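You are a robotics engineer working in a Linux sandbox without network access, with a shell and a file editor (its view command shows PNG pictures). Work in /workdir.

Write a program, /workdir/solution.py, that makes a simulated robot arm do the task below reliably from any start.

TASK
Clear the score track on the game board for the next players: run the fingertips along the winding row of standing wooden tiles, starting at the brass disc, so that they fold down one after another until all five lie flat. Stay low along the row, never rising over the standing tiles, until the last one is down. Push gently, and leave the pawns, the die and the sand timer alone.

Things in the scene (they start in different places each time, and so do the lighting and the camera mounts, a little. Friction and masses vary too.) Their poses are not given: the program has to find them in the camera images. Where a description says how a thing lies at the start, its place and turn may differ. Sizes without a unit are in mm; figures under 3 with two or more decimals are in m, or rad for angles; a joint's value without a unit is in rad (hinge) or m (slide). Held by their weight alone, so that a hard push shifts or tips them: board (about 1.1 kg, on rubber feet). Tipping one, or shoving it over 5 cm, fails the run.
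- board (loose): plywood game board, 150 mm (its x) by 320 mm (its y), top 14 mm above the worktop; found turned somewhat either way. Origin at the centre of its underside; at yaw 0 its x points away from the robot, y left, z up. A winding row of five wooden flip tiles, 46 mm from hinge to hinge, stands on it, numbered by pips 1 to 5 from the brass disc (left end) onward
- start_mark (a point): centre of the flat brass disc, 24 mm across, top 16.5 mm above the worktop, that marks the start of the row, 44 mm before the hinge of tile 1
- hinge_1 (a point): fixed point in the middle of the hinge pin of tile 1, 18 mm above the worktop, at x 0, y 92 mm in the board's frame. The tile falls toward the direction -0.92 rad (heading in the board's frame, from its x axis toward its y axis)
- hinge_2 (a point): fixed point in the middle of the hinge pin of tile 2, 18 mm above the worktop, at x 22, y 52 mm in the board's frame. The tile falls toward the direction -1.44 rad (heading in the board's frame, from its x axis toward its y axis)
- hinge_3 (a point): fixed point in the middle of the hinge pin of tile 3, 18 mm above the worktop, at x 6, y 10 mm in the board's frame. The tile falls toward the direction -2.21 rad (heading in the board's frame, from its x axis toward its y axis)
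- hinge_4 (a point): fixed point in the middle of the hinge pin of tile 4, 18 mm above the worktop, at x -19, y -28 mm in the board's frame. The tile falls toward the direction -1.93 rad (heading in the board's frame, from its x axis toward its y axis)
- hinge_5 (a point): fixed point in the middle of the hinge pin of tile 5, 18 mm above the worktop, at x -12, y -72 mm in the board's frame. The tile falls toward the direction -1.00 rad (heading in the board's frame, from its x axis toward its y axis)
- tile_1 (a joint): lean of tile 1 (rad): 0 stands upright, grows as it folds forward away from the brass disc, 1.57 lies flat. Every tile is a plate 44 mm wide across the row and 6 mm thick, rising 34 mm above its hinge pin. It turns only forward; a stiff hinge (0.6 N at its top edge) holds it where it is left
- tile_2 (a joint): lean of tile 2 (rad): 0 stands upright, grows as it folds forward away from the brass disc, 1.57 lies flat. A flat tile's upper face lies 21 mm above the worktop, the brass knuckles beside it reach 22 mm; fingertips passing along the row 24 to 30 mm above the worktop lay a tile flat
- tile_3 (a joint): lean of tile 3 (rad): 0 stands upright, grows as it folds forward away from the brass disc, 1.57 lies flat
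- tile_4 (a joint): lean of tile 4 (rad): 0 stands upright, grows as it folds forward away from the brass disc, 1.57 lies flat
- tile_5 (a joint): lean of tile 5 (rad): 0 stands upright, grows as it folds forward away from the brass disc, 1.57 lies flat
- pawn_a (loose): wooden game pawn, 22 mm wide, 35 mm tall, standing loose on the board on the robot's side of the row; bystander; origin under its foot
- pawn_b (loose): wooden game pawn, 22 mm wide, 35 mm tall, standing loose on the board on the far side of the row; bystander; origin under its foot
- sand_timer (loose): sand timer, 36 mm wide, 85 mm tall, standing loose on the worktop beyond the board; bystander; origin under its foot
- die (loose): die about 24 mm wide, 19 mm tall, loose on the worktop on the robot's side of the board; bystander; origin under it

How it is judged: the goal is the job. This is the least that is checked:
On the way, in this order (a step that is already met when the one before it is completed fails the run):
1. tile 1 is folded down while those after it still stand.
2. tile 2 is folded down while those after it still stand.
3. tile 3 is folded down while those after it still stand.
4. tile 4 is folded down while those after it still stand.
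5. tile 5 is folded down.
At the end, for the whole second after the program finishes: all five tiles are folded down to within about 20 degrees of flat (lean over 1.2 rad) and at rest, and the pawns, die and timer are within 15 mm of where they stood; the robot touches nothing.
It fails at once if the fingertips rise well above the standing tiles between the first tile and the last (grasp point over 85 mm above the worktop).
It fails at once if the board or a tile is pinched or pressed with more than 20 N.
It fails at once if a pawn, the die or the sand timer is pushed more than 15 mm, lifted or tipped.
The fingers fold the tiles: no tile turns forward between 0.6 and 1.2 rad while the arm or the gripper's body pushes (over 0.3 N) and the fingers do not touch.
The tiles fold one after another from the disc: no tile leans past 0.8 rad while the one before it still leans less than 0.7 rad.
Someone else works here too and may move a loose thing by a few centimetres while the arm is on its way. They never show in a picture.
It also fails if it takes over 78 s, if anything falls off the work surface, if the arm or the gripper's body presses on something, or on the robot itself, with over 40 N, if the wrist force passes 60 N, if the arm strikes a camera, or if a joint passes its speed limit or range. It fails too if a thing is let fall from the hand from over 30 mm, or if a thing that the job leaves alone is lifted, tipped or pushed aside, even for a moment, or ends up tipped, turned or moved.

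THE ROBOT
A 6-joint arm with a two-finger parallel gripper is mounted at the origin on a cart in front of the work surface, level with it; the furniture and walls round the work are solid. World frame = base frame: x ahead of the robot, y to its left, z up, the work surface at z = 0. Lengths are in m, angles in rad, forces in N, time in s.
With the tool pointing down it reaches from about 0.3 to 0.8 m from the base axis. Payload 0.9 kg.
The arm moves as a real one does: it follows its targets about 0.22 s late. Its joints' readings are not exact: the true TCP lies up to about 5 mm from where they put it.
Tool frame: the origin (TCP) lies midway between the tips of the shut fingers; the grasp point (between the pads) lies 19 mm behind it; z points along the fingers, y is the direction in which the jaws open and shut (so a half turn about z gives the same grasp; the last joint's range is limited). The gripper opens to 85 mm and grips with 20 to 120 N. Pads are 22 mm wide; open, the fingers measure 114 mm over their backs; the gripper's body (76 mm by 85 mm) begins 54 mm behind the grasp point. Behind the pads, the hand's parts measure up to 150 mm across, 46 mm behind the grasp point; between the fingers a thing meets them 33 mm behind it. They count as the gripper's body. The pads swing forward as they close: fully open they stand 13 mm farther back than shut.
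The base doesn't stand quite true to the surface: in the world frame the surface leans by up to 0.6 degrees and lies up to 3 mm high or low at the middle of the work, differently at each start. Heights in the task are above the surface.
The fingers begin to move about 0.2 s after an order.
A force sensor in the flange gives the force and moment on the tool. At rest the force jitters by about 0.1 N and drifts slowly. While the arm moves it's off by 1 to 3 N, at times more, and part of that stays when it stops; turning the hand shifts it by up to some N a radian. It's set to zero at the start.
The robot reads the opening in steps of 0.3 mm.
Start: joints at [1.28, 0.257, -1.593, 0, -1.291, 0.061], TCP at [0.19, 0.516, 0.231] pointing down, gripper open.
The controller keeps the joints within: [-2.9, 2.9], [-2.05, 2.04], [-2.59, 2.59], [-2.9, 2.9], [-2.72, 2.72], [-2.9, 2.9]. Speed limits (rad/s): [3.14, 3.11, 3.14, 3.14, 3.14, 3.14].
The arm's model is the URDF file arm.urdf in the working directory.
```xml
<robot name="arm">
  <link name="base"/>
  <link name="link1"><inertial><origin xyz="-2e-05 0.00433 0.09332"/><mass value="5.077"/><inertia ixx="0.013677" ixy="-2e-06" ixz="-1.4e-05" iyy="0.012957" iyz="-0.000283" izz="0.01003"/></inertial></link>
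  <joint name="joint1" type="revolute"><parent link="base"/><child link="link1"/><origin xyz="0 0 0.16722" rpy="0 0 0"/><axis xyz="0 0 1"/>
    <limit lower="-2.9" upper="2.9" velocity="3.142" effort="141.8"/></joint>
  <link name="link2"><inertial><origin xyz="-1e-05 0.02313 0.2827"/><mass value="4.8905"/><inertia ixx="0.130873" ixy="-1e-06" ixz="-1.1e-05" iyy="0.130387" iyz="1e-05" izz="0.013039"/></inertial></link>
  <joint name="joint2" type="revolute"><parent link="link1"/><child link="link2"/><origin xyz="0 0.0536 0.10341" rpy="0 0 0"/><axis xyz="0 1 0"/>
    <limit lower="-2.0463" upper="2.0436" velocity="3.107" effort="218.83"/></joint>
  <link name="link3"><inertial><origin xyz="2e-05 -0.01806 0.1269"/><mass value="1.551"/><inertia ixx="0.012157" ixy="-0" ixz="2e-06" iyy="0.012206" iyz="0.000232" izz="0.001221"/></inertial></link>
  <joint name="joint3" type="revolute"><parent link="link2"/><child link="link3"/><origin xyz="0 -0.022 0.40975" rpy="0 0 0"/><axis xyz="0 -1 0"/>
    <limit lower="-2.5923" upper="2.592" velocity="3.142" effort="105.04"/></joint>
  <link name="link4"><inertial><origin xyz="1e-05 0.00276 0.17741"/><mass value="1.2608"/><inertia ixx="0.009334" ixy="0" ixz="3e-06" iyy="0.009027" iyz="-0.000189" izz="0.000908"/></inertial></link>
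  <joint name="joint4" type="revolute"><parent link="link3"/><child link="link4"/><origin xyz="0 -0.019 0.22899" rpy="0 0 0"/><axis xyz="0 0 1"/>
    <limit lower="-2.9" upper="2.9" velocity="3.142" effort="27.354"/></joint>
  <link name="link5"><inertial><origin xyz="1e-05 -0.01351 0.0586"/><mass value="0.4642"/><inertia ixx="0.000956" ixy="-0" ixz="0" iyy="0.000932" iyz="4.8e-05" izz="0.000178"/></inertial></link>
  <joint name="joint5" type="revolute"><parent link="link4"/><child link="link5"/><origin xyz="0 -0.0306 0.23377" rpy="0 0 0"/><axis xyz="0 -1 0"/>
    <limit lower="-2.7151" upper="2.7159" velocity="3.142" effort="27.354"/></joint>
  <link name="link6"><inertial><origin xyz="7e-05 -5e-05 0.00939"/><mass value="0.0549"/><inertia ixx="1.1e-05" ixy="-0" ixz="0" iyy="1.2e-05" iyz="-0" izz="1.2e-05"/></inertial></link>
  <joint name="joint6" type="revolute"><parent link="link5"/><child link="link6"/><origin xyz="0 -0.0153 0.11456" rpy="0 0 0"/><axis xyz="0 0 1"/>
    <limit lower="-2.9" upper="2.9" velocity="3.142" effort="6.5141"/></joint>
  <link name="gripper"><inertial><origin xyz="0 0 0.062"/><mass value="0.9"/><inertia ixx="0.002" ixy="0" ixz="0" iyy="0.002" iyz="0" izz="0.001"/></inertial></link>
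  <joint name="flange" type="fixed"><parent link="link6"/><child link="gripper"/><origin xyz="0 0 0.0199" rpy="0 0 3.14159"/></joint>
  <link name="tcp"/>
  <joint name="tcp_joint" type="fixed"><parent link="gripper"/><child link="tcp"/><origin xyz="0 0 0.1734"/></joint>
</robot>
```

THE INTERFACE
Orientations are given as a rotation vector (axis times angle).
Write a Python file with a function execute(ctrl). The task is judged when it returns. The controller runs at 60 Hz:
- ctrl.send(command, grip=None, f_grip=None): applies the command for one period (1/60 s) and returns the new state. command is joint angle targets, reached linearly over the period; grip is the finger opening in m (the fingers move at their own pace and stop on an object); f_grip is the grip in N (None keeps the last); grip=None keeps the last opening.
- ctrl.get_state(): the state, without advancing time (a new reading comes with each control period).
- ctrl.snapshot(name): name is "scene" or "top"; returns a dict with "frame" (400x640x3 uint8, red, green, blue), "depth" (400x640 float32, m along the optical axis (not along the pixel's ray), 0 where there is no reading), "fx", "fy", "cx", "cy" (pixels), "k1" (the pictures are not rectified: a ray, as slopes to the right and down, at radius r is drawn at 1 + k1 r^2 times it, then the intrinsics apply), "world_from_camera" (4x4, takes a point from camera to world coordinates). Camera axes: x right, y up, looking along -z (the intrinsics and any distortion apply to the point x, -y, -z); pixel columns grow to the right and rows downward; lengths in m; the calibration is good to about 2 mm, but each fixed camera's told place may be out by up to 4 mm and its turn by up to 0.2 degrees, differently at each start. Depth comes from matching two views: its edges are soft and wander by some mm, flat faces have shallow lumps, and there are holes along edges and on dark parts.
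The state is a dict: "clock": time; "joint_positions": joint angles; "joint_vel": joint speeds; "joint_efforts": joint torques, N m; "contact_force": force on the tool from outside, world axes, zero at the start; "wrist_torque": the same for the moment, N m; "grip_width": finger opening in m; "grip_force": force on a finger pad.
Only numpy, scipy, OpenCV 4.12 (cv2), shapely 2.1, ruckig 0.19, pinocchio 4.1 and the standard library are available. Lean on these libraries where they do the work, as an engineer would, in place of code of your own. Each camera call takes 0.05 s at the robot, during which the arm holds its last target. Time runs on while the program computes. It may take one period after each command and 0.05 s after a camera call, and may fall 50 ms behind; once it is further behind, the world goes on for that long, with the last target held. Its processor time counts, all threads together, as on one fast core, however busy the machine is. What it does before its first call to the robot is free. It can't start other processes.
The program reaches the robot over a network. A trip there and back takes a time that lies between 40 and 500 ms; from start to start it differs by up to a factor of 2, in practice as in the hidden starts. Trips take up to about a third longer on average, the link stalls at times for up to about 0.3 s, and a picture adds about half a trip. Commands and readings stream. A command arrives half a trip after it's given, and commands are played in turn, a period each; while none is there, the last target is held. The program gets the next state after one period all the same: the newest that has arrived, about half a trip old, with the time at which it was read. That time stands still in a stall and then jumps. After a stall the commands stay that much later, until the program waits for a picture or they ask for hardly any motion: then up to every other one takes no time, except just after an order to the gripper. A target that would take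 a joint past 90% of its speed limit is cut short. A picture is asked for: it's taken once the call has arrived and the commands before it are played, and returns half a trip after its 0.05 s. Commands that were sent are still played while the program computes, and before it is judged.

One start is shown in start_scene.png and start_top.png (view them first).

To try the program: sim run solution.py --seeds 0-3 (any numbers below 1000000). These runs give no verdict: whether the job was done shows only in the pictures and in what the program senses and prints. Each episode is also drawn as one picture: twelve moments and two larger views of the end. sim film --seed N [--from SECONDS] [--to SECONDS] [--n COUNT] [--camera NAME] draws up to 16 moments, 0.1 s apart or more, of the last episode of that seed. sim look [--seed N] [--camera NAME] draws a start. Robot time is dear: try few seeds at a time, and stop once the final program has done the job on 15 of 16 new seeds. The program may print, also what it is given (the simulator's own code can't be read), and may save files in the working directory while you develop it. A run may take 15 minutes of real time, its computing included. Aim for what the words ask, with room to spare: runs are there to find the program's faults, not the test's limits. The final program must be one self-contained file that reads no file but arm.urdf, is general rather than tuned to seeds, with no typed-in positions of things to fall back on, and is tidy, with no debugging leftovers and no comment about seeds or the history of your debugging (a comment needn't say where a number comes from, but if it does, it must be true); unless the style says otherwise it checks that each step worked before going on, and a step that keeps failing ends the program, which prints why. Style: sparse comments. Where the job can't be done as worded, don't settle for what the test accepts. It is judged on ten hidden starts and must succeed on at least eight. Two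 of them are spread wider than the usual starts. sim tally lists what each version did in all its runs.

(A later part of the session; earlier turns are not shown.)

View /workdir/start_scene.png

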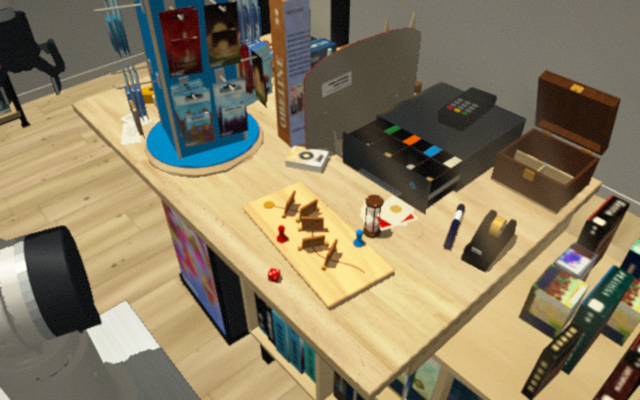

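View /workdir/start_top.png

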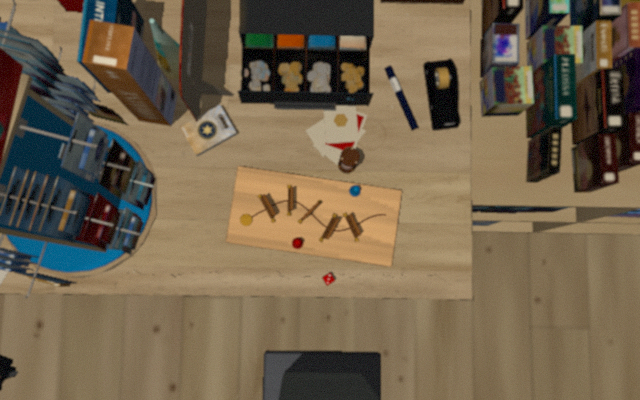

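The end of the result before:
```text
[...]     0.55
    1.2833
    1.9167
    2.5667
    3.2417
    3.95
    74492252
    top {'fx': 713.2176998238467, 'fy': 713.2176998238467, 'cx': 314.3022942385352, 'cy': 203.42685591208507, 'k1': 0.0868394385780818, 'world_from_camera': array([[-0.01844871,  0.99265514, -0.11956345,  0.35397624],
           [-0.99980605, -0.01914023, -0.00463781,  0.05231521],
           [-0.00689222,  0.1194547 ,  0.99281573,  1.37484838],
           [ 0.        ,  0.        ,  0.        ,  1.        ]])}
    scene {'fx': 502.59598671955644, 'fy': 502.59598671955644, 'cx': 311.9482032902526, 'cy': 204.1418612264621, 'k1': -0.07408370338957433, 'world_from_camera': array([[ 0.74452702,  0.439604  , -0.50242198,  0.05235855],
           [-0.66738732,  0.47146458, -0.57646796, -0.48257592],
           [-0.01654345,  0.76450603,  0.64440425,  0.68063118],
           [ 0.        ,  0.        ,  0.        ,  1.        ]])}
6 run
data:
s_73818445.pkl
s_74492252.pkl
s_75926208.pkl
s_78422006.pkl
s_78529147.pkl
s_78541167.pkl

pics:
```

```bash
cd /workdir; cat > viz.py <<'E'
import numpy as np,pickle,cv2,glob,sys
def proj(d,P):
    T=np.linalg.inv(d["world_from_camera"]); c=P@T[:3,:3].T+T[:3,3]
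    x=c[...,0]/-c[...,2]; y=-c[...,1]/-c[...,2]; f=1+d["k1"]*(x*x+y*y)
    return np.stack([d["fx"]*x*f+d["cx"],d["fy"]*y*f+d["cy"]],-1)
def cloud(d):
    v,u=np.mgrid[:400,:640]; xd=(u-d["cx"])/d["fx"]; yd=(v-d["cy"])/d["fy"]; x,y=xd,yd
    for _ in range(6): f=1+d["k1"]*(x*x+y*y); x,y=xd/f,yd/f
    z=d["depth"]; T=d["world_from_camera"]
    return np.stack([x*z,-y*z,-z],-1)@T[:3,:3].T+T[:3,3]
if __name__=="__main__":
  rows=[]
  for f in sorted(glob.glob("data/s_*.pkl")):
    o=pickle.load(open(f,"rb")); r=[]
    for n,d in o[:2]:
        c=proj(d,np.array([0.52,0,0.0])).astype(int)
        sl=np.s_[max(c[1]-80,0):c[1]+80,c[0]-130:c[0]+130]
        z=cloud(d)[...,2]; h=cv2.applyColorMap(np.clip((z+.01)/.07*255,0,255).astype(np.uint8),cv2.COLORMAP_TURBO); h[d["depth"]==0]=0
        r+=[cv2.resize(a[sl],(520,320),interpolation=cv2.INTER_CUBIC) for a in (d["frame"][...,::-1],h)]
    rows.append(np.hstack(r))
  cv2.imwrite("pics/a.png",np.vstack(rows[:3])); cv2.imwrite("pics/b.png",np.vstack(rows[3:]))
E
python3 viz.py
```

View /workdir/pics/a.png

View /workdir/pics/b.png

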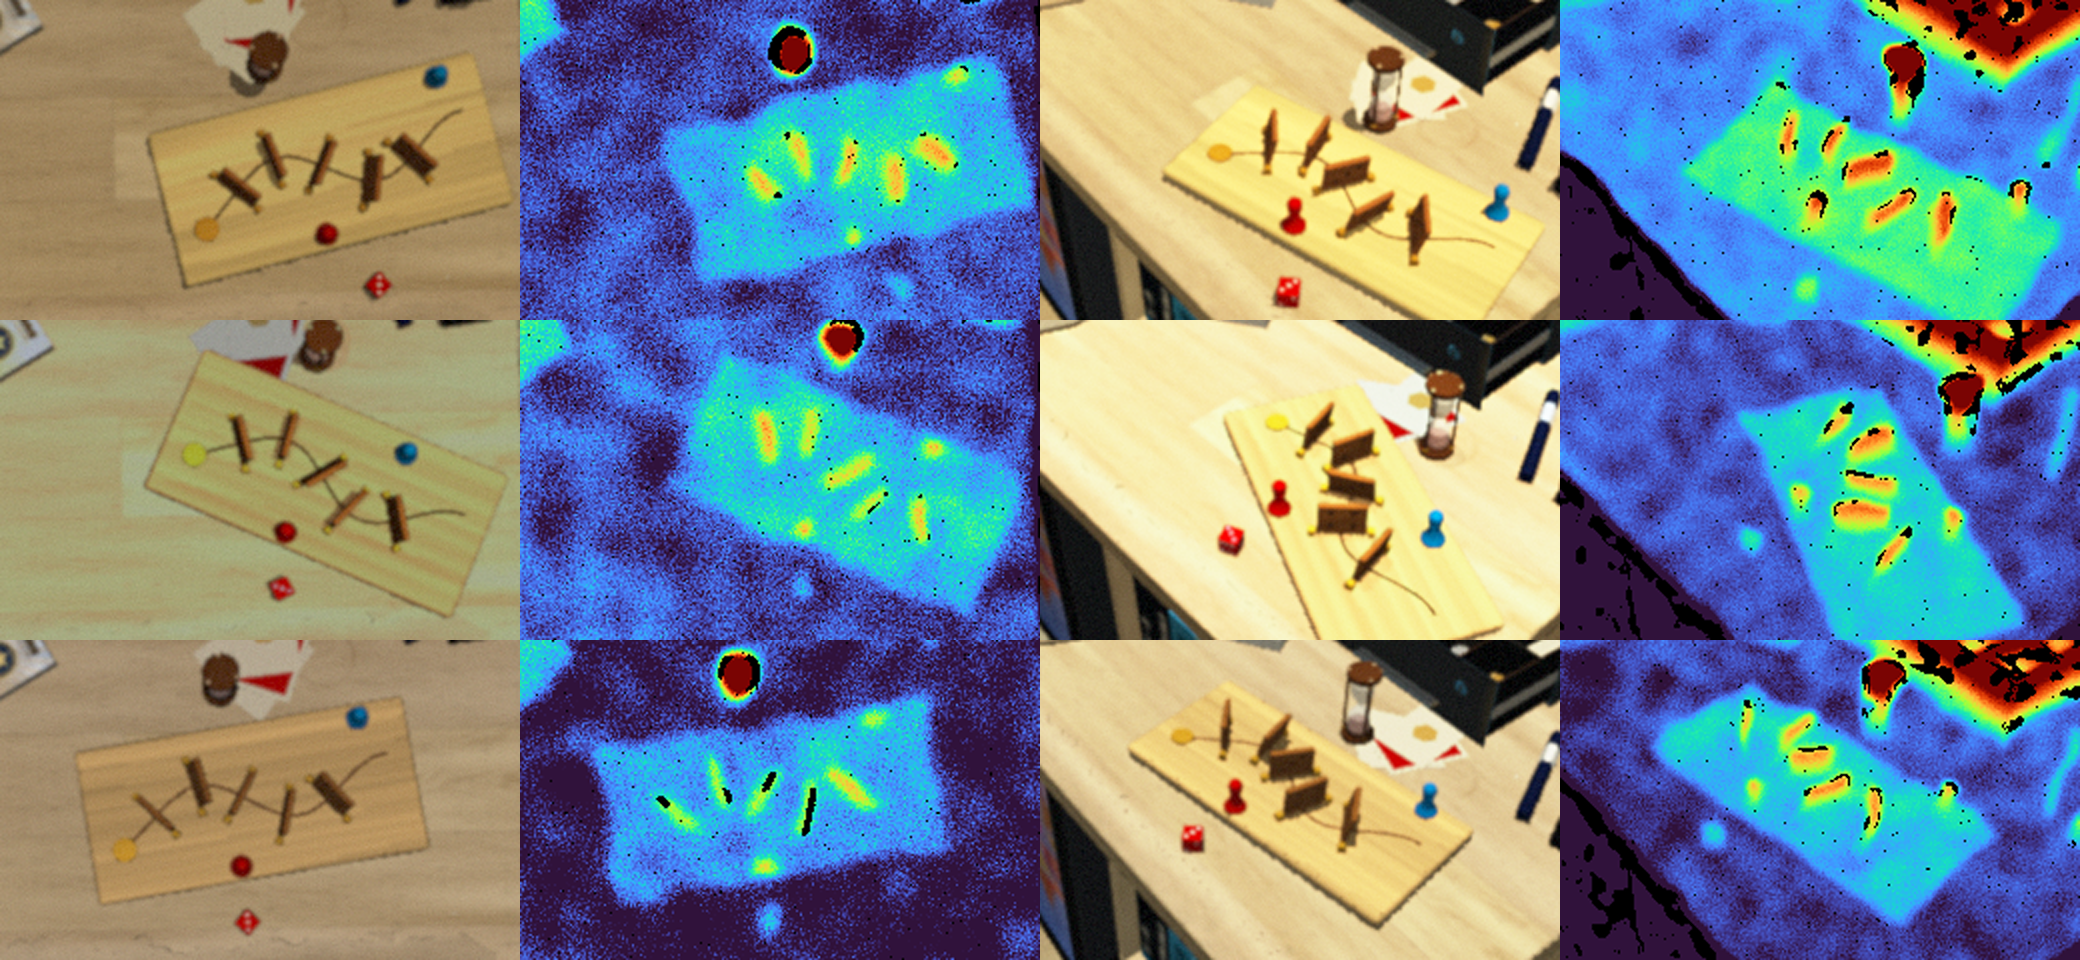

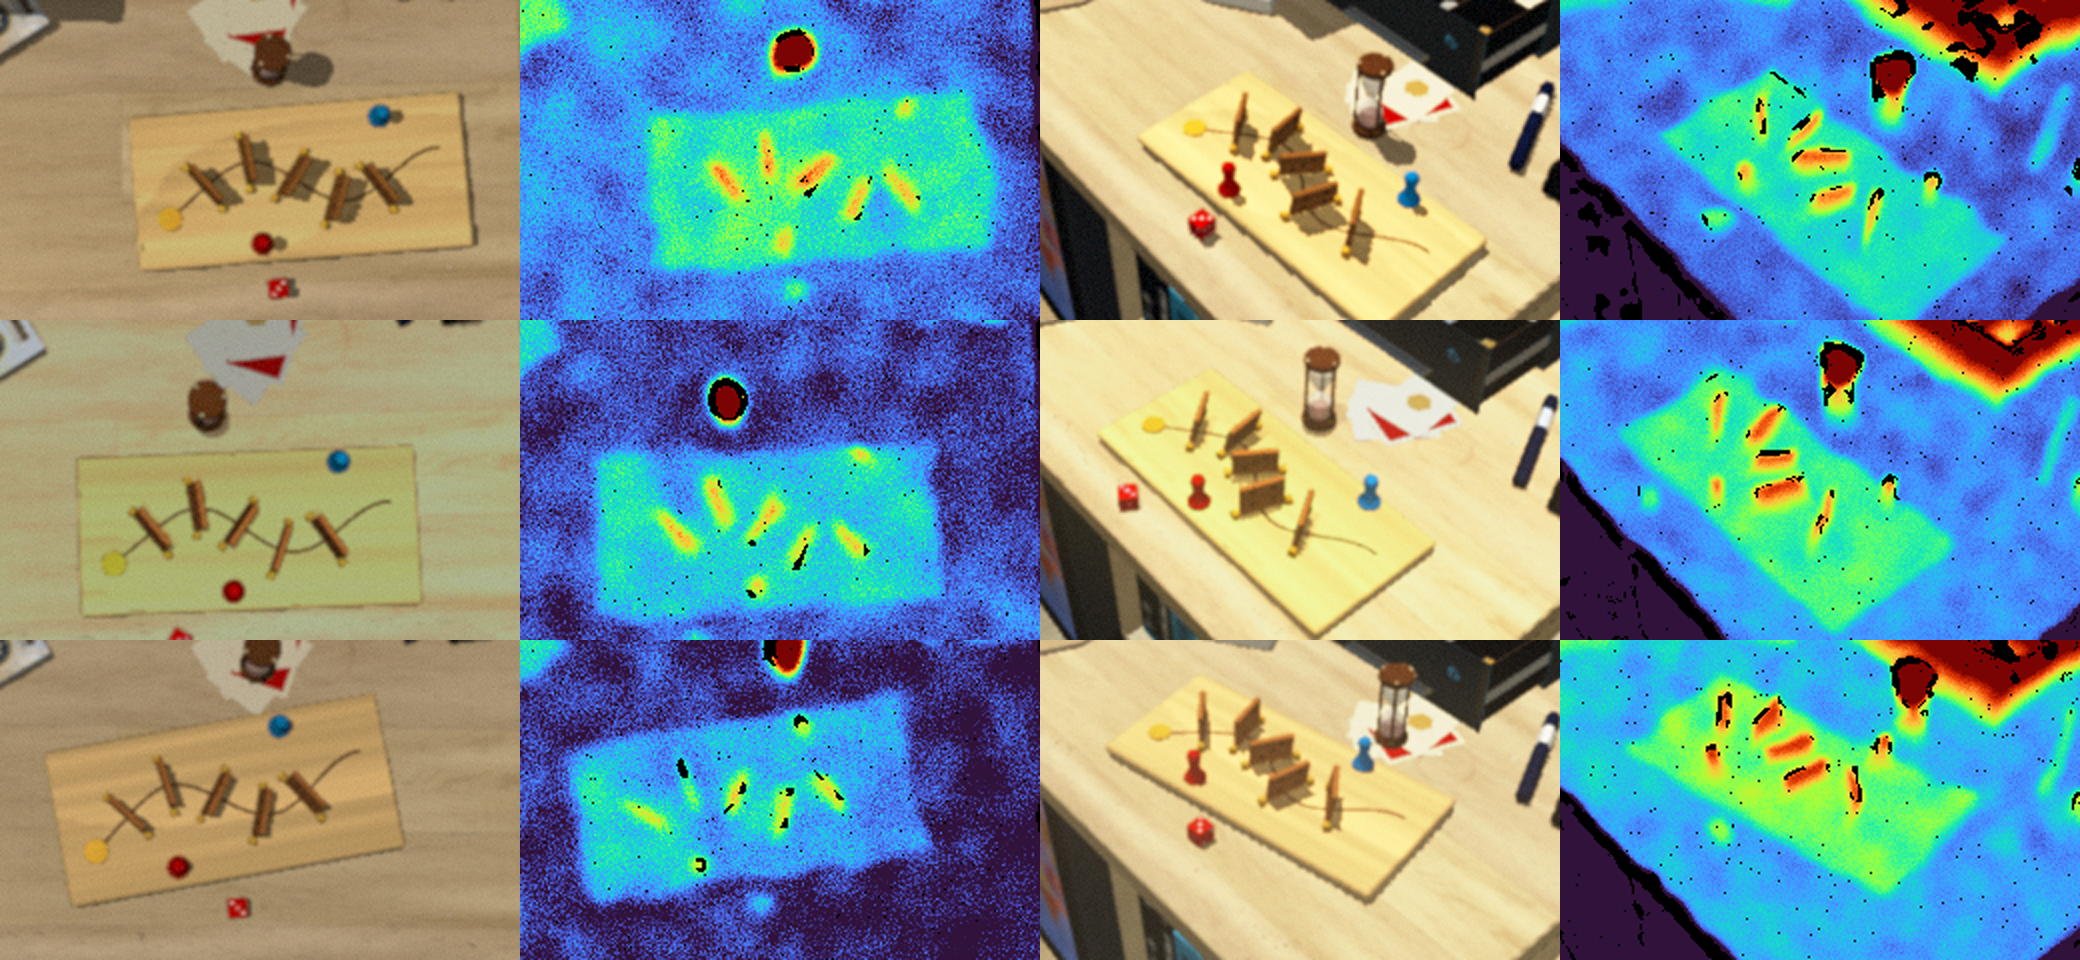

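```bash
cd /workdir; cat > v2.py <<'E'
from viz import *
ims=[]
for f in sorted(glob.glob("data/s_*.pkl")):
    o=pickle.load(open(f,"rb")); H=np.full((500,600),-1.)
    for n,d in o:
        P=cloud(d)[d["depth"]>0]
        i=((0.9-P[:,0])/.002).astype(int); j=((0.7-P[:,1])/.002).astype(int); k=(i>=0)&(i<500)&(j>=0)&(j<600)
        np.maximum.at(H,(i[k],j[k]),P[k,2])
        Q=P[(P[:,0]>.38)&(P[:,0]<.72)&(abs(P[:,1])<.27)&(abs(P[:,2])<.025)]
        A=np.c_[Q[:,0]-.52,Q[:,1],np.ones(len(Q))]; c=np.array([0,0,np.percentile(Q[:,2],30)])
        for t in (.006,.005,.004,.004,.004,.004,.004):
            m=abs(A@c-Q[:,2])<t; c=np.linalg.lstsq(A[m],Q[m,2],rcond=None)[0]
        print(f,n,np.degrees(c[:2]).round(2),(c[2]*1e3).round(1))
    h=cv2.applyColorMap(np.clip(H/.5*255,0,255).astype(np.uint8),cv2.COLORMAP_TURBO); h[H<-.05]=0
    for x in range(0,500,50): h[x,::3]=255
    for x in range(0,600,50): h[::3,x]=255
    ims.append(h)
cv2.imwrite("pics/a.png",np.vstack([np.hstack(ims[:3]),np.hstack(ims[3:])]))
E
python3 v2.py
```

View /workdir/pics/a.png

```text
data/s_73818445.pkl top [-0.65 -0.1 ] -4.8
data/s_73818445.pkl scene [-0.32  0.03] 2.2
data/s_73818445.pkl top [-0.59 -0.13] -4.6
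data/s_73818445.pkl scene [-0.32  0.03] 2.6
data/s_73818445.pkl top [-0.33  0.04] -5.3
data/s_73818445.pkl scene [-0.29  0.09] 2.6
data/s_74492252.pkl top [0.2  0.39] -3.9
data/s_74492252.pkl scene [-0.17  0.3 ] -4.1
data/s_74492252.pkl top [0.14 0.36] -3.9
data/s_74492252.pkl scene [-0.01  0.33] -4.0
data/s_74492252.pkl top [0.4  0.53] -3.8
data/s_74492252.pkl scene [-0.01  0.36] -3.8
data/s_75926208.pkl top [ 0.52 -0.  ] -10.1
data/s_75926208.pkl scene [0.57 0.11] -5.3
data/s_75926208.pkl top [0.75 0.05] -9.6
data/s_75926208.pkl scene [0.62 0.04] -5.6
data/s_75926208.pkl top [ 0.56 -0.01] -9.7
data/s_75926208.pkl scene [0.54 0.08] -5.4
data/s_78422006.pkl top [0.35 0.6 ] 0.9
data/s_78422006.pkl scene [0.15 0.47] -0.3
data/s_78422006.pkl top [0.52 0.6 ] 1.1
data/s_78422006.pkl scene [0.26 0.49] -0.4
data/s_78422006.pkl top [0.48 0.61] 0.6
data/s_78422006.pkl scene [0.38 0.4 ] -0.6
data/s_78529147.pkl top [-0.32  0.07] -4.4
data/s_78529147.pkl scene [-0.29 -0.12] 2.9
data/s_78529147.pkl top [-0.19 -0.05] -4.4
data/s_78529147.pkl scene [-0.35 -0.08] 3.0
data/s_78529147.pkl top [-0.36  0.01] -4.6
data/s_78529147.pkl scene [-0.52 -0.16] 2.7
data/s_78541167.pkl top [0.35 0.4 ] -7.9
data/s_78541167.pkl scene [-0.02  0.46] 6.5
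data/s_78541167.pkl top [0.19 0.46] -8.5
data/s_78541167.pkl scene [-0.03  0.54] 6.9
data/s_78541167.pkl top [0.18 0.34] -8.2
data/s_78541167.pkl scene [0.1  0.53] 6.8
```

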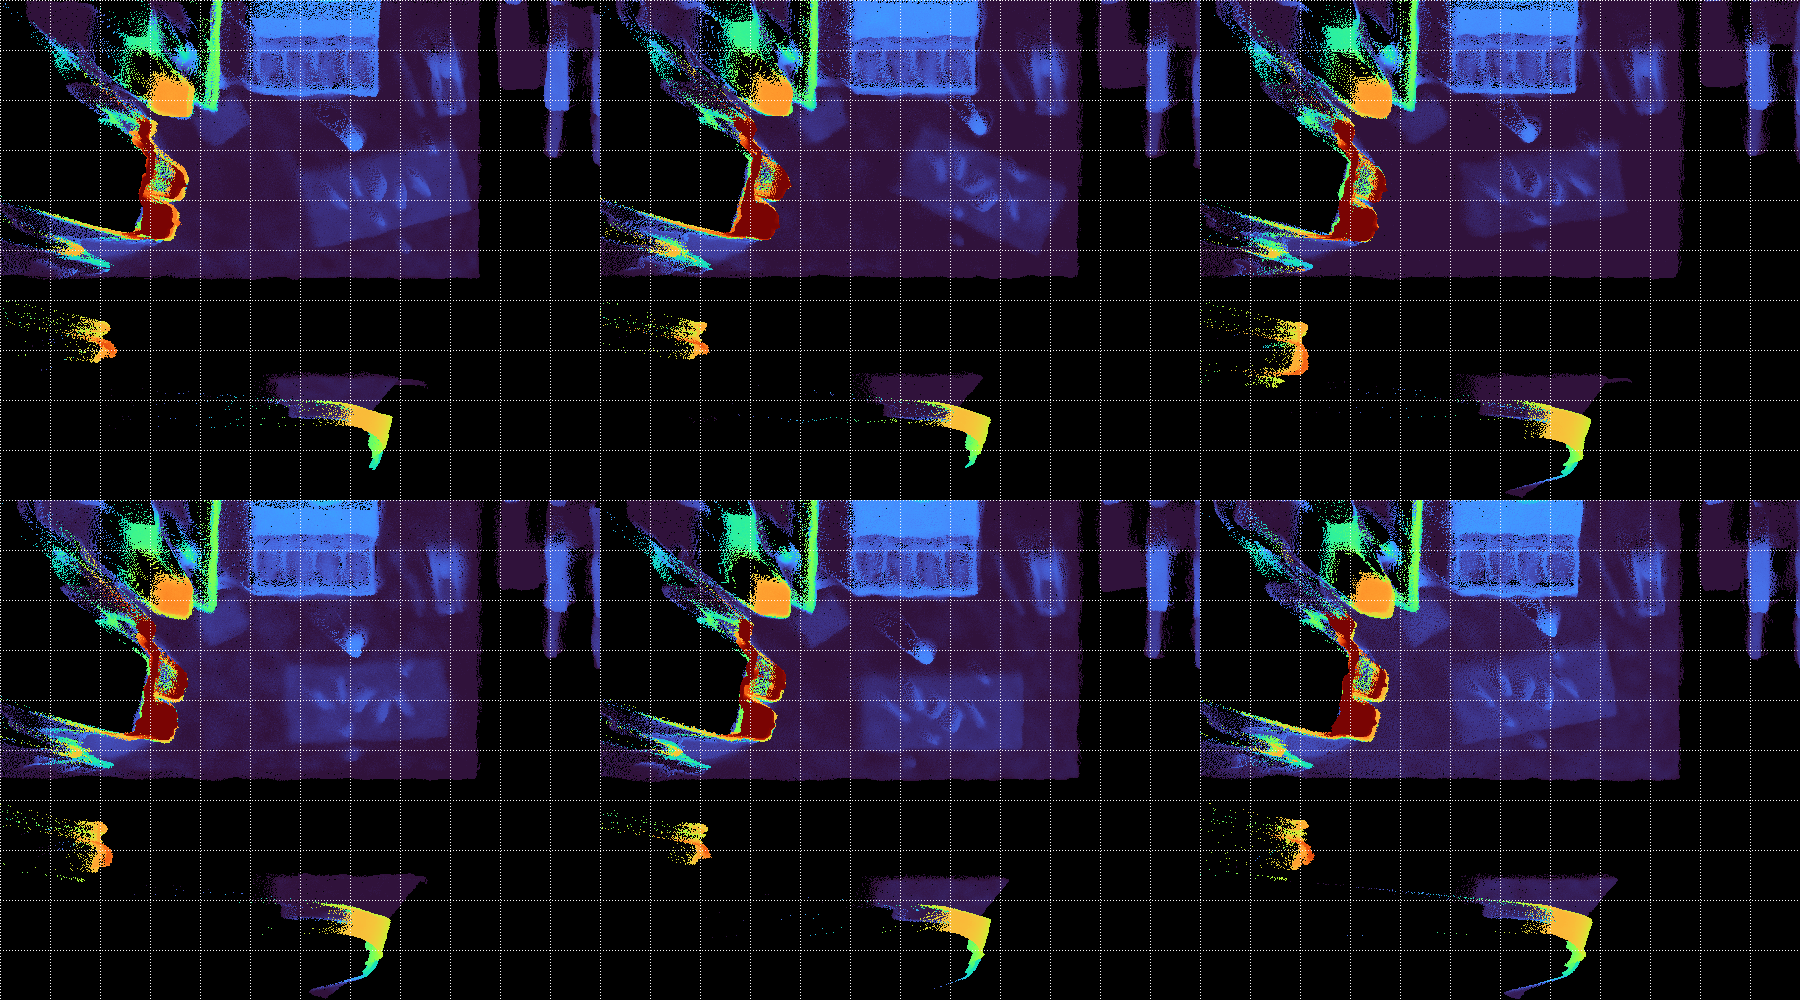

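```bash
cd /workdir; cat > solution.py <<'E'
"""Fold the five flip tiles of the score track with the shut fingertips.

The board is found by fitting its model to the depth pictures, the fingertip
height is set by a light touch on the brass disc, and the row is swept in one
low pass and then checked with the cameras.
"""
import os

import cv2
import numpy as np
import pinocchio as pin
import shapely
from scipy.interpolate import CubicHermiteSpline, CubicSpline
from scipy.ndimage import gaussian_filter1d, maximum_filter1d
from scipy.spatial.transform import Rotation

cv2.setNumThreads(1)

DT = 1 / 60

# Board frame; heights are above the worktop.
BOARD_HALF = np.array([0.075, 0.160])
BOARD_TOP = 0.014
HINGES = np.array([[0, 92], [22, 52], [6, 10], [-19, -28], [-12, -72]]) / 1000
HEADINGS = np.array([-0.92, -1.44, -2.21, -1.93, -1.00])
FORWARD = np.c_[np.cos(HEADINGS), np.sin(HEADINGS)]
HINGE_HEIGHT = 0.018
TILE_HALF = np.array([0.003, 0.022, 0.017])
DISC = HINGES[0] - 0.044 * FORWARD[0]
DISC_TOP = 0.0165
PAWN_RADIUS = 0.011
STANDING = np.zeros(5)
FLAT = np.full(5, np.pi / 2)

SEARCH_LOW = np.array([0.28, -0.38])
SEARCH_HIGH = np.array([0.80, 0.38])
CELL = 0.004


class Failure(Exception):
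    pass


def turn(yaw):
    return np.array([[np.cos(yaw), -np.sin(yaw)], [np.sin(yaw), np.cos(yaw)]])


def to_world(pose, xy):
    return xy @ turn(pose[2]).T + pose[:2]


def to_board(pose, xy):
    return (xy - pose[:2]) @ turn(pose[2])


def pose_gap(a, b):
    ends = np.array([DISC, HINGES[-1]])
    return np.linalg.norm(to_world(a, ends) - to_world(b, ends), axis=1).max()


def fit_worktop(points):
    """Plane z = a x + b y + c through the bare worktop."""
    inside = np.all((points[:, :2] > SEARCH_LOW) & (points[:, :2] < SEARCH_HIGH), axis=1)
    points = points[inside & (np.abs(points[:, 2]) < 0.025)][::3]
    if len(points) < 1000:
        raise Failure("the worktop is not visible")
    design = np.c_[points[:, :2], np.ones(len(points))]
    plane = np.array([0, 0, np.percentile(points[:, 2], 35)])
    for band in (0.007, 0.006, 0.005, 0.004, 0.004, 0.004):
        near = np.abs(design @ plane - points[:, 2]) < band
        plane = np.linalg.lstsq(design[near], points[near, 2], rcond=None)[0]
    return plane


def tile_box(index, lean):
    rotation = Rotation.from_euler("ZY", [HEADINGS[index], lean]).as_matrix()
    return np.r_[HINGES[index], HINGE_HEIGHT] + TILE_HALF[2] * rotation[:, 2], rotation, TILE_HALF


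class View:
    """One picture, in coordinates whose z is the height above the worktop."""

    def __init__(self, shot):
        rows, cols = np.indices(shot["depth"].shape, dtype=np.float32)
        drawn = np.dstack([(cols - shot["cx"]) / shot["fx"], (rows - shot["cy"]) / shot["fy"]])
        slopes = drawn
        for _ in range(3):
            slopes = drawn / (1 + shot["k1"] * (slopes[..., :1] ** 2 + slopes[..., 1:] ** 2))
        camera = shot["world_from_camera"]
        rays = np.dstack([slopes[..., 0], -slopes[..., 1], -np.ones_like(rows)]) @ camera[:3, :3].T
        origin = camera[:3, 3].copy()
        self.frame = shot["frame"]
        self.valid = shot["depth"] > 0
        plane = fit_worktop((origin + rays * shot["depth"][..., None])[self.valid])

        # The worktop is known to lie near z = 0, which fixes the scale of the depth.
        middle = (SEARCH_LOW + SEARCH_HIGH) / 2
        self.slope = plane[:2]
        self.depth = shot["depth"] * origin[2] / (origin[2] - plane[:2] @ middle - plane[2])
        origin[2] -= self.slope @ (origin[:2] - middle)
        rays[..., 2] -= rays[..., :2] @ self.slope
        self.origin, self.rays = origin, rays
        self.points = origin + rays * self.depth[..., None]
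        self.height = self.points[..., 2]

    def search_board(self):
        """Best match of the board's relief over all places and turns."""
        points = self.points[self.valid & (self.height > -0.015) & (self.height < 0.06)]
        edges = [np.arange(low, high + CELL / 2, CELL) for low, high in zip(SEARCH_LOW, SEARCH_HIGH)]
        count = np.histogram2d(points[:, 0], points[:, 1], edges)[0]
        total = np.histogram2d(points[:, 0], points[:, 1], edges, weights=points[:, 2])[0]
        half = 46
        seen = np.pad(count > 0, half).astype(np.float32)
        relief = np.pad(np.clip(total / np.maximum(count, 1), 0, 0.035), half).astype(np.float32)
        grid = (np.indices((2 * half + 1,) * 2).transpose(1, 2, 0) - half) * CELL
        best_score, best_pose = -np.inf, None
        for yaw in np.radians(np.arange(-60, 61, 4)):
            local = grid @ turn(yaw)
            model = np.all(np.abs(local) < BOARD_HALF, axis=2) * np.float32(BOARD_TOP)
            rim = np.all(np.abs(local) < BOARD_HALF + 0.02, axis=2).astype(np.float32)
            for hinge, heading in zip(HINGES, HEADINGS):
                model[np.all(np.abs((local - hinge) @ turn(heading)) < [0.006, TILE_HALF[1]], axis=2)] = 0.03
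            model = model.astype(np.float32)
            # Squared error, less a fixed allowance for every cell that was seen.
            score = -(cv2.matchTemplate(relief ** 2 - seen * 0.008 ** 2, rim, cv2.TM_CCORR)
                      - 2 * cv2.matchTemplate(relief, model, cv2.TM_CCORR)
                      + cv2.matchTemplate(seen, model ** 2, cv2.TM_CCORR))
            cell = np.unravel_index(score.argmax(), score.shape)
            if score[cell] > best_score:
                best_score, best_pose = score[cell], np.r_[SEARCH_LOW + (np.array(cell) + 0.5) * CELL, yaw]
        return best_pose

    def window(self, pose):
        ground = self.origin[:2] - self.rays[..., :2] * (self.origin[2] / self.rays[..., 2:])
        near = np.all(np.abs(to_board(pose, ground)) < BOARD_HALF + 0.03, axis=2)
        left, top, width, height = cv2.boundingRect(near.astype(np.uint8))
        return np.s_[top:top + height, left:left + width]

    def render(self, pose, leans, window):
        """Heights that the pixels of the window would show."""
        rotation = Rotation.from_euler("z", pose[2]).as_matrix()
        origin = (self.origin - np.r_[pose[:2], 0]) @ rotation
        shape = self.depth[window].shape
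        rays = (self.rays[window].reshape(-1, 3) @ rotation).T.astype(np.float32)
        depth = -origin[2] / rays[2]
        board = np.zeros(3), np.eye(3), np.r_[BOARD_HALF, BOARD_TOP]
        for centre, axes, half in [board] + [tile_box(i, lean) for i, lean in enumerate(leans)]:
            start, local = (origin - centre) @ axes, axes.T.astype(np.float32) @ rays
            with np.errstate(divide="ignore"):
                a, b = ((sign * half - start).astype(np.float32)[:, None] / local for sign in (-1, 1))
            enter, leave = np.minimum(a, b).max(axis=0), np.maximum(a, b).min(axis=0)
            depth = np.where(enter < leave, np.minimum(depth, enter), depth)
        return cv2.GaussianBlur((origin[2] + depth * rays[2]).reshape(shape), (0, 0), 1.8)

    def usable(self, window):
        tall = (self.valid[window] & (self.height[window] > 0.065)).astype(np.uint8)
        return self.valid[window] & (cv2.dilate(tall, np.ones((7, 7))) == 0) & (self.height[window] > -0.02)

    def fit_board(self, pose, leans):
        """Refine the pose by reweighted Gauss-Newton steps on the rendered heights."""
        window = self.window(pose)
        use = self.usable(window)
        measured = self.height[window][use]
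        steps = np.array([0.002, 0.002, 0.02])
        for iteration in range(8):
            if iteration % 3 == 0:
                jacobian = np.column_stack([
                    (self.render(pose + step, leans, window) - self.render(pose - step, leans, window))[use] / 2
                    for step in np.diag(steps)])
            error = measured - self.render(pose, leans, window)[use]
            weight = 1 / np.sqrt(1 + (error / 0.008) ** 2)
            change = np.linalg.lstsq(jacobian * weight[:, None], error * weight, rcond=None)[0]
            pose = pose + np.clip(change, -2, 2) * steps
        return pose

    def standing_share(self, pose):
        """Per tile, how much of a standing tile's relief is there: about 1 if up, 0 if flat."""
        window = self.window(pose)
        use = self.usable(window)
        flat = self.render(pose, FLAT, window)
        error = self.height[window] - flat
        error = error - np.median(error[use & (flat > BOARD_TOP - 0.001)])
        shares = np.full(5, np.nan)
        for i in range(5):
            extra = np.maximum(self.render(pose, np.where(np.arange(5) == i, 0, FLAT), window) - flat, 0)
            if (extra[use] ** 2).sum() > 0.3 * (extra ** 2).sum():
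                shares[i] = (error * extra)[use].sum() / (extra[use] ** 2).sum()
        return shares

    def find_pawns(self, pose):
        """Board coordinates of the red and blue things that stand on the board."""
        hue, saturation, value = cv2.split(cv2.cvtColor(self.frame, cv2.COLOR_RGB2HSV))
        painted = (saturation > 140) & (value > 40) & ((hue < 5) | (hue > 85))
        local = to_board(pose, self.points[..., :2])
        on_board = np.all(np.abs(local) < BOARD_HALF + 0.005, axis=2)
        mask = painted & on_board & self.valid & (self.height > BOARD_TOP) & (self.height < 0.06)
        count, labels = cv2.connectedComponents(cv2.dilate(mask.astype(np.uint8), np.ones((3, 3))))
        blobs = (mask & (labels == label) for label in range(1, count))
        return [np.median(local[blob], axis=0) for blob in blobs if blob.sum() >= 25]
E
cat > t1.py <<'E'
from solution import *
import viz,pickle,glob,time
np.set_printoptions(precision=3,suppress=True,linewidth=200)
rows=[]
for f in sorted(glob.glob("data/s_*.pkl")):
    o=pickle.load(open(f,"rb")); r=[]
    for k,(n,d) in enumerate(o):
        t0=time.process_time(); v=View(d); t1=time.process_time(); c=v.search_board(); t2=time.process_time(); p=v.fit_board(c,STANDING); t3=time.process_time()
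        print(f[-8:-4],n[:3],c,(p*1000).round(1),v.standing_share(p).round(2),(np.array(v.find_pawns(p))*1000).round().ravel(),np.diff([t0,t1,t2,t3]).round(2))
        if k<2:
            cc=viz.proj(d,np.r_[p[:2],0]).astype(int); o0=cc-[110,70]; im=cv2.resize(d["frame"][o0[1]:o0[1]+140,o0[0]:o0[0]+220,::-1],None,fx=3,fy=3,interpolation=cv2.INTER_CUBIC)
            def dr(P,col):
                P=np.array(P); u=(viz.proj(d,np.c_[to_world(p,P[:,:2]),P[:,2]])-o0+.5)*3-.5; cv2.polylines(im,[u.round().astype(np.int32)],True,col,1)
            dr([[a*.075,b*.16,.014] for a,b in((1,1),(1,-1),(-1,-1),(-1,1))],(255,0,0))
            dr([[*(DISC+.012*np.array([np.cos(a),np.sin(a)])),.0165] for a in np.linspace(0,6.28,20)],(255,0,0))
            for i in range(5):
                c,R,h=tile_box(i,0); dr([c+R@(h*[0,a,b]) for a,b in((1,1),(1,-1),(-1,-1),(-1,1))],(0,255,0))
            r.append(im)
    rows.append(np.vstack(r))
cv2.imwrite("pics/a.png",np.vstack([np.hstack(rows[:3]),np.hstack(rows[3:])]))
E
OMP_NUM_THREADS=1 OPENBLAS_NUM_THREADS=1 python3 t1.py
```

View /workdir/pics/a.png

```text
8445 top [ 0.514 -0.07   0.209] [514.  -68.9 223.6] [0.81 0.92 1.   1.04 0.99] [  58. -109.  -60.   24.] [0.05 0.15 0.07]
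8445 sce [ 0.518 -0.07   0.279] [516.1 -72.3 263.2] [0.96 0.55 0.95 0.53 0.9 ] [  53. -117.  -61.   22.] [0.03 0.14 0.07]
8445 top [ 0.514 -0.066  0.209] [513.4 -66.6 234. ] [0.87 0.99 0.93 1.   0.55] [  56. -113.  -60.   24.] [0.03 0.14 0.07]
8445 sce [ 0.518 -0.07   0.279] [515.9 -73.1 261.2] [0.98 0.61 0.84 0.49 0.83] [  54. -116.  -60.   24.] [0.03 0.14 0.07]
8445 top [ 0.514 -0.07   0.209] [514.1 -67.7 226.7] [1.1  0.96 0.94 1.13 0.9 ] [  57. -112.  -60.   24.] [0.03 0.14 0.06]
8445 sce [ 0.518 -0.07   0.279] [516.5 -72.8 253.9] [0.93 0.61 0.84 0.51 0.86] [  53. -115.  -62.   22.] [0.03 0.14 0.07]
2252 top [ 0.518 -0.066 -0.419] [ 517.4  -64.7 -422.6] [0.77 0.86 0.65 0.58 0.77] [ 53. -56. -63.  21.] [0.03 0.14 0.08]
2252 sce [ 0.522 -0.062 -0.419] [ 518.3  -63.8 -416.2] [0.66 0.99 0.52 0.98 0.62] [-62.  15.  53. -61.] [0.03 0.13 0.06]
2252 top [ 0.518 -0.066 -0.419] [ 518.   -64.3 -407. ] [0.88 0.84 0.71 0.65 0.51] [ 52. -58. -63.  21.] [0.03 0.14 0.07]
2252 sce [ 0.522 -0.062 -0.419] [ 518.4  -64.  -410.6] [0.54 0.86 0.63 1.02 0.64] [-62.  16.  53. -61.] [0.03 0.14 0.06]
2252 top [ 0.518 -0.066 -0.419] [ 517.8  -64.9 -412.8] [0.9  0.88 0.66 0.67 0.79] [ 50. -57. -63.  21.] [0.03 0.14 0.07]
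2252 sce [ 0.522 -0.062 -0.419] [ 517.4  -64.8 -407.5] [0.6  0.82 0.62 0.93 0.72] [-61.  19.  53. -60.] [0.03 0.14 0.06]
6208 top [0.522 0.01  0.14 ] [521.6   9.1 159.5] [0.81 0.7  0.84 1.04 0.93] [  57. -110.  -63.   24.] [0.03 0.14 0.06]
6208 sce [0.522 0.014 0.209] [519.9  10.1 178.8] [0.85 0.64 0.83 0.82 1.14] [ -63.   23.   55. -111.] [0.03 0.14 0.06]
6208 top [0.522 0.01  0.14 ] [521.1   8.7 162.8] [0.6  0.78 0.77 0.87 0.76] [  58. -109.  -62.   24.] [0.03 0.14 0.05]
6208 sce [0.522 0.014 0.14 ] [518.6   9.3 180.5] [0.8  0.54 0.78 0.81 1.21] [ -63.   23.   57. -112.] [0.03 0.13 0.06]
6208 top [0.522 0.01  0.14 ] [521.8   9.  175.9] [0.79 0.66 0.82 0.86 0.77] [  53. -109.  -62.   24.] [0.03 0.14 0.06]
6208 sce [0.522 0.014 0.209] [519.4   9.8 180.8] [0.64 0.51 0.91 0.76 1.05] [ -62.   24.   55. -112.] [0.03 0.14 0.06]
2006 top [ 0.498 -0.038  0.07 ] [498.4 -36.9  46.8] [0.9  0.87 1.13 0.68 0.65] [ 57. -79. -57.  44.] [0.03 0.15 0.06]
2006 sce [ 0.494 -0.03   0.07 ] [492.3 -35.2  41.3] [0.66 0.45 0.81 0.45 0.68] [-58.  41.  55. -80.] [0.02 0.14 0.06]
2006 top [ 0.498 -0.038  0.07 ] [498.4 -37.7  63.4] [0.8  0.88 0.88 0.95 0.62] [ 55. -77. -56.  46.] [0.03 0.13 0.05]
2006 sce [ 0.498 -0.03   0.07 ] [492.4 -36.8  44.1] [0.67 0.55 0.7  0.51 0.81] [-59.  42.  54. -78.] [0.03 0.14 0.07]
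2006 top [ 0.498 -0.038  0.07 ] [498.9 -36.5  45.4] [0.68 0.63 1.14 1.08 0.71] [ 56. -78. -58.  43.] [0.03 0.14 0.05]
2006 sce [ 0.494 -0.03   0.07 ] [492.1 -35.3  44.9] [0.81 0.52 0.66 0.52 0.75] [-58.  41.  55. -79.] [0.03 0.14 0.07]
9147 top [0.474 0.014 0.   ] [473.9  13.9  -2.4] [0.91 0.79 0.87 0.8  0.67] [ 61. -85. -55.  16.] [0.03 0.14 0.05]
9147 sce [0.478 0.018 0.   ] [476.6  14.    5.5] [0.68 0.8  0.5  0.86 0.53] [ 58. -86.] [0.03 0.14 0.06]
9147 top [0.474 0.014 0.   ] [474.5  14.8   3.9] [0.87 0.45 0.87 0.75 0.62] [ 60. -86. -57.  17.] [0.03 0.14 0.05]
9147 sce [0.478 0.018 0.   ] [476.5  13.8   3.2] [0.72 0.8  0.52 0.94 0.65] [ 58. -87.] [0.03 0.14 0.07]
9147 top [0.474 0.014 0.   ] [473.4  14.4  -4.3] [0.89 0.93 0.81 0.9  0.63] [ 61. -84. -57.  17.] [0.03 0.14 0.05]
9147 sce [0.478 0.018 0.   ] [476.2  13.3   6.8] [0.61 0.79 0.78 0.82 0.61] [ 58. -89.] [0.03 0.14 0.06]
1167 top [0.522 0.034 0.209] [520.5  33.6 180.9] [0.79 0.37 0.91 0.97 0.63] [ 56. -60. -56.  58.] [0.03 0.14 0.06]
1167 sce [0.522 0.038 0.209] [519.3  35.4 192.7] [0.9  0.87 0.63 0.77 0.8 ] [] [0.03 0.14 0.06]
1167 top [0.522 0.034 0.14 ] [519.9  33.9 168.8] [0.52 0.31 0.77 0.96 0.7 ] [ 58. -61. -55.  54.] [0.03 0.14 0.06]
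1167 sce [0.522 0.042 0.209] [519.9  35.9 192.1] [0.93 1.   0.57 0.85 0.68] [] [0.03 0.14 0.06]
1167 top [0.522 0.034 0.209] [520.2  34.  182.3] [0.76 0.79 0.57 0.92 0.79] [ 55. -60. -56.  56.] [0.03 0.14 0.06]
1167 sce [0.522 0.038 0.209] [519.6  35.6 195.4] [0.93 0.93 0.6  0.8  0.83] [] [0.03 0.14 0.06]
```

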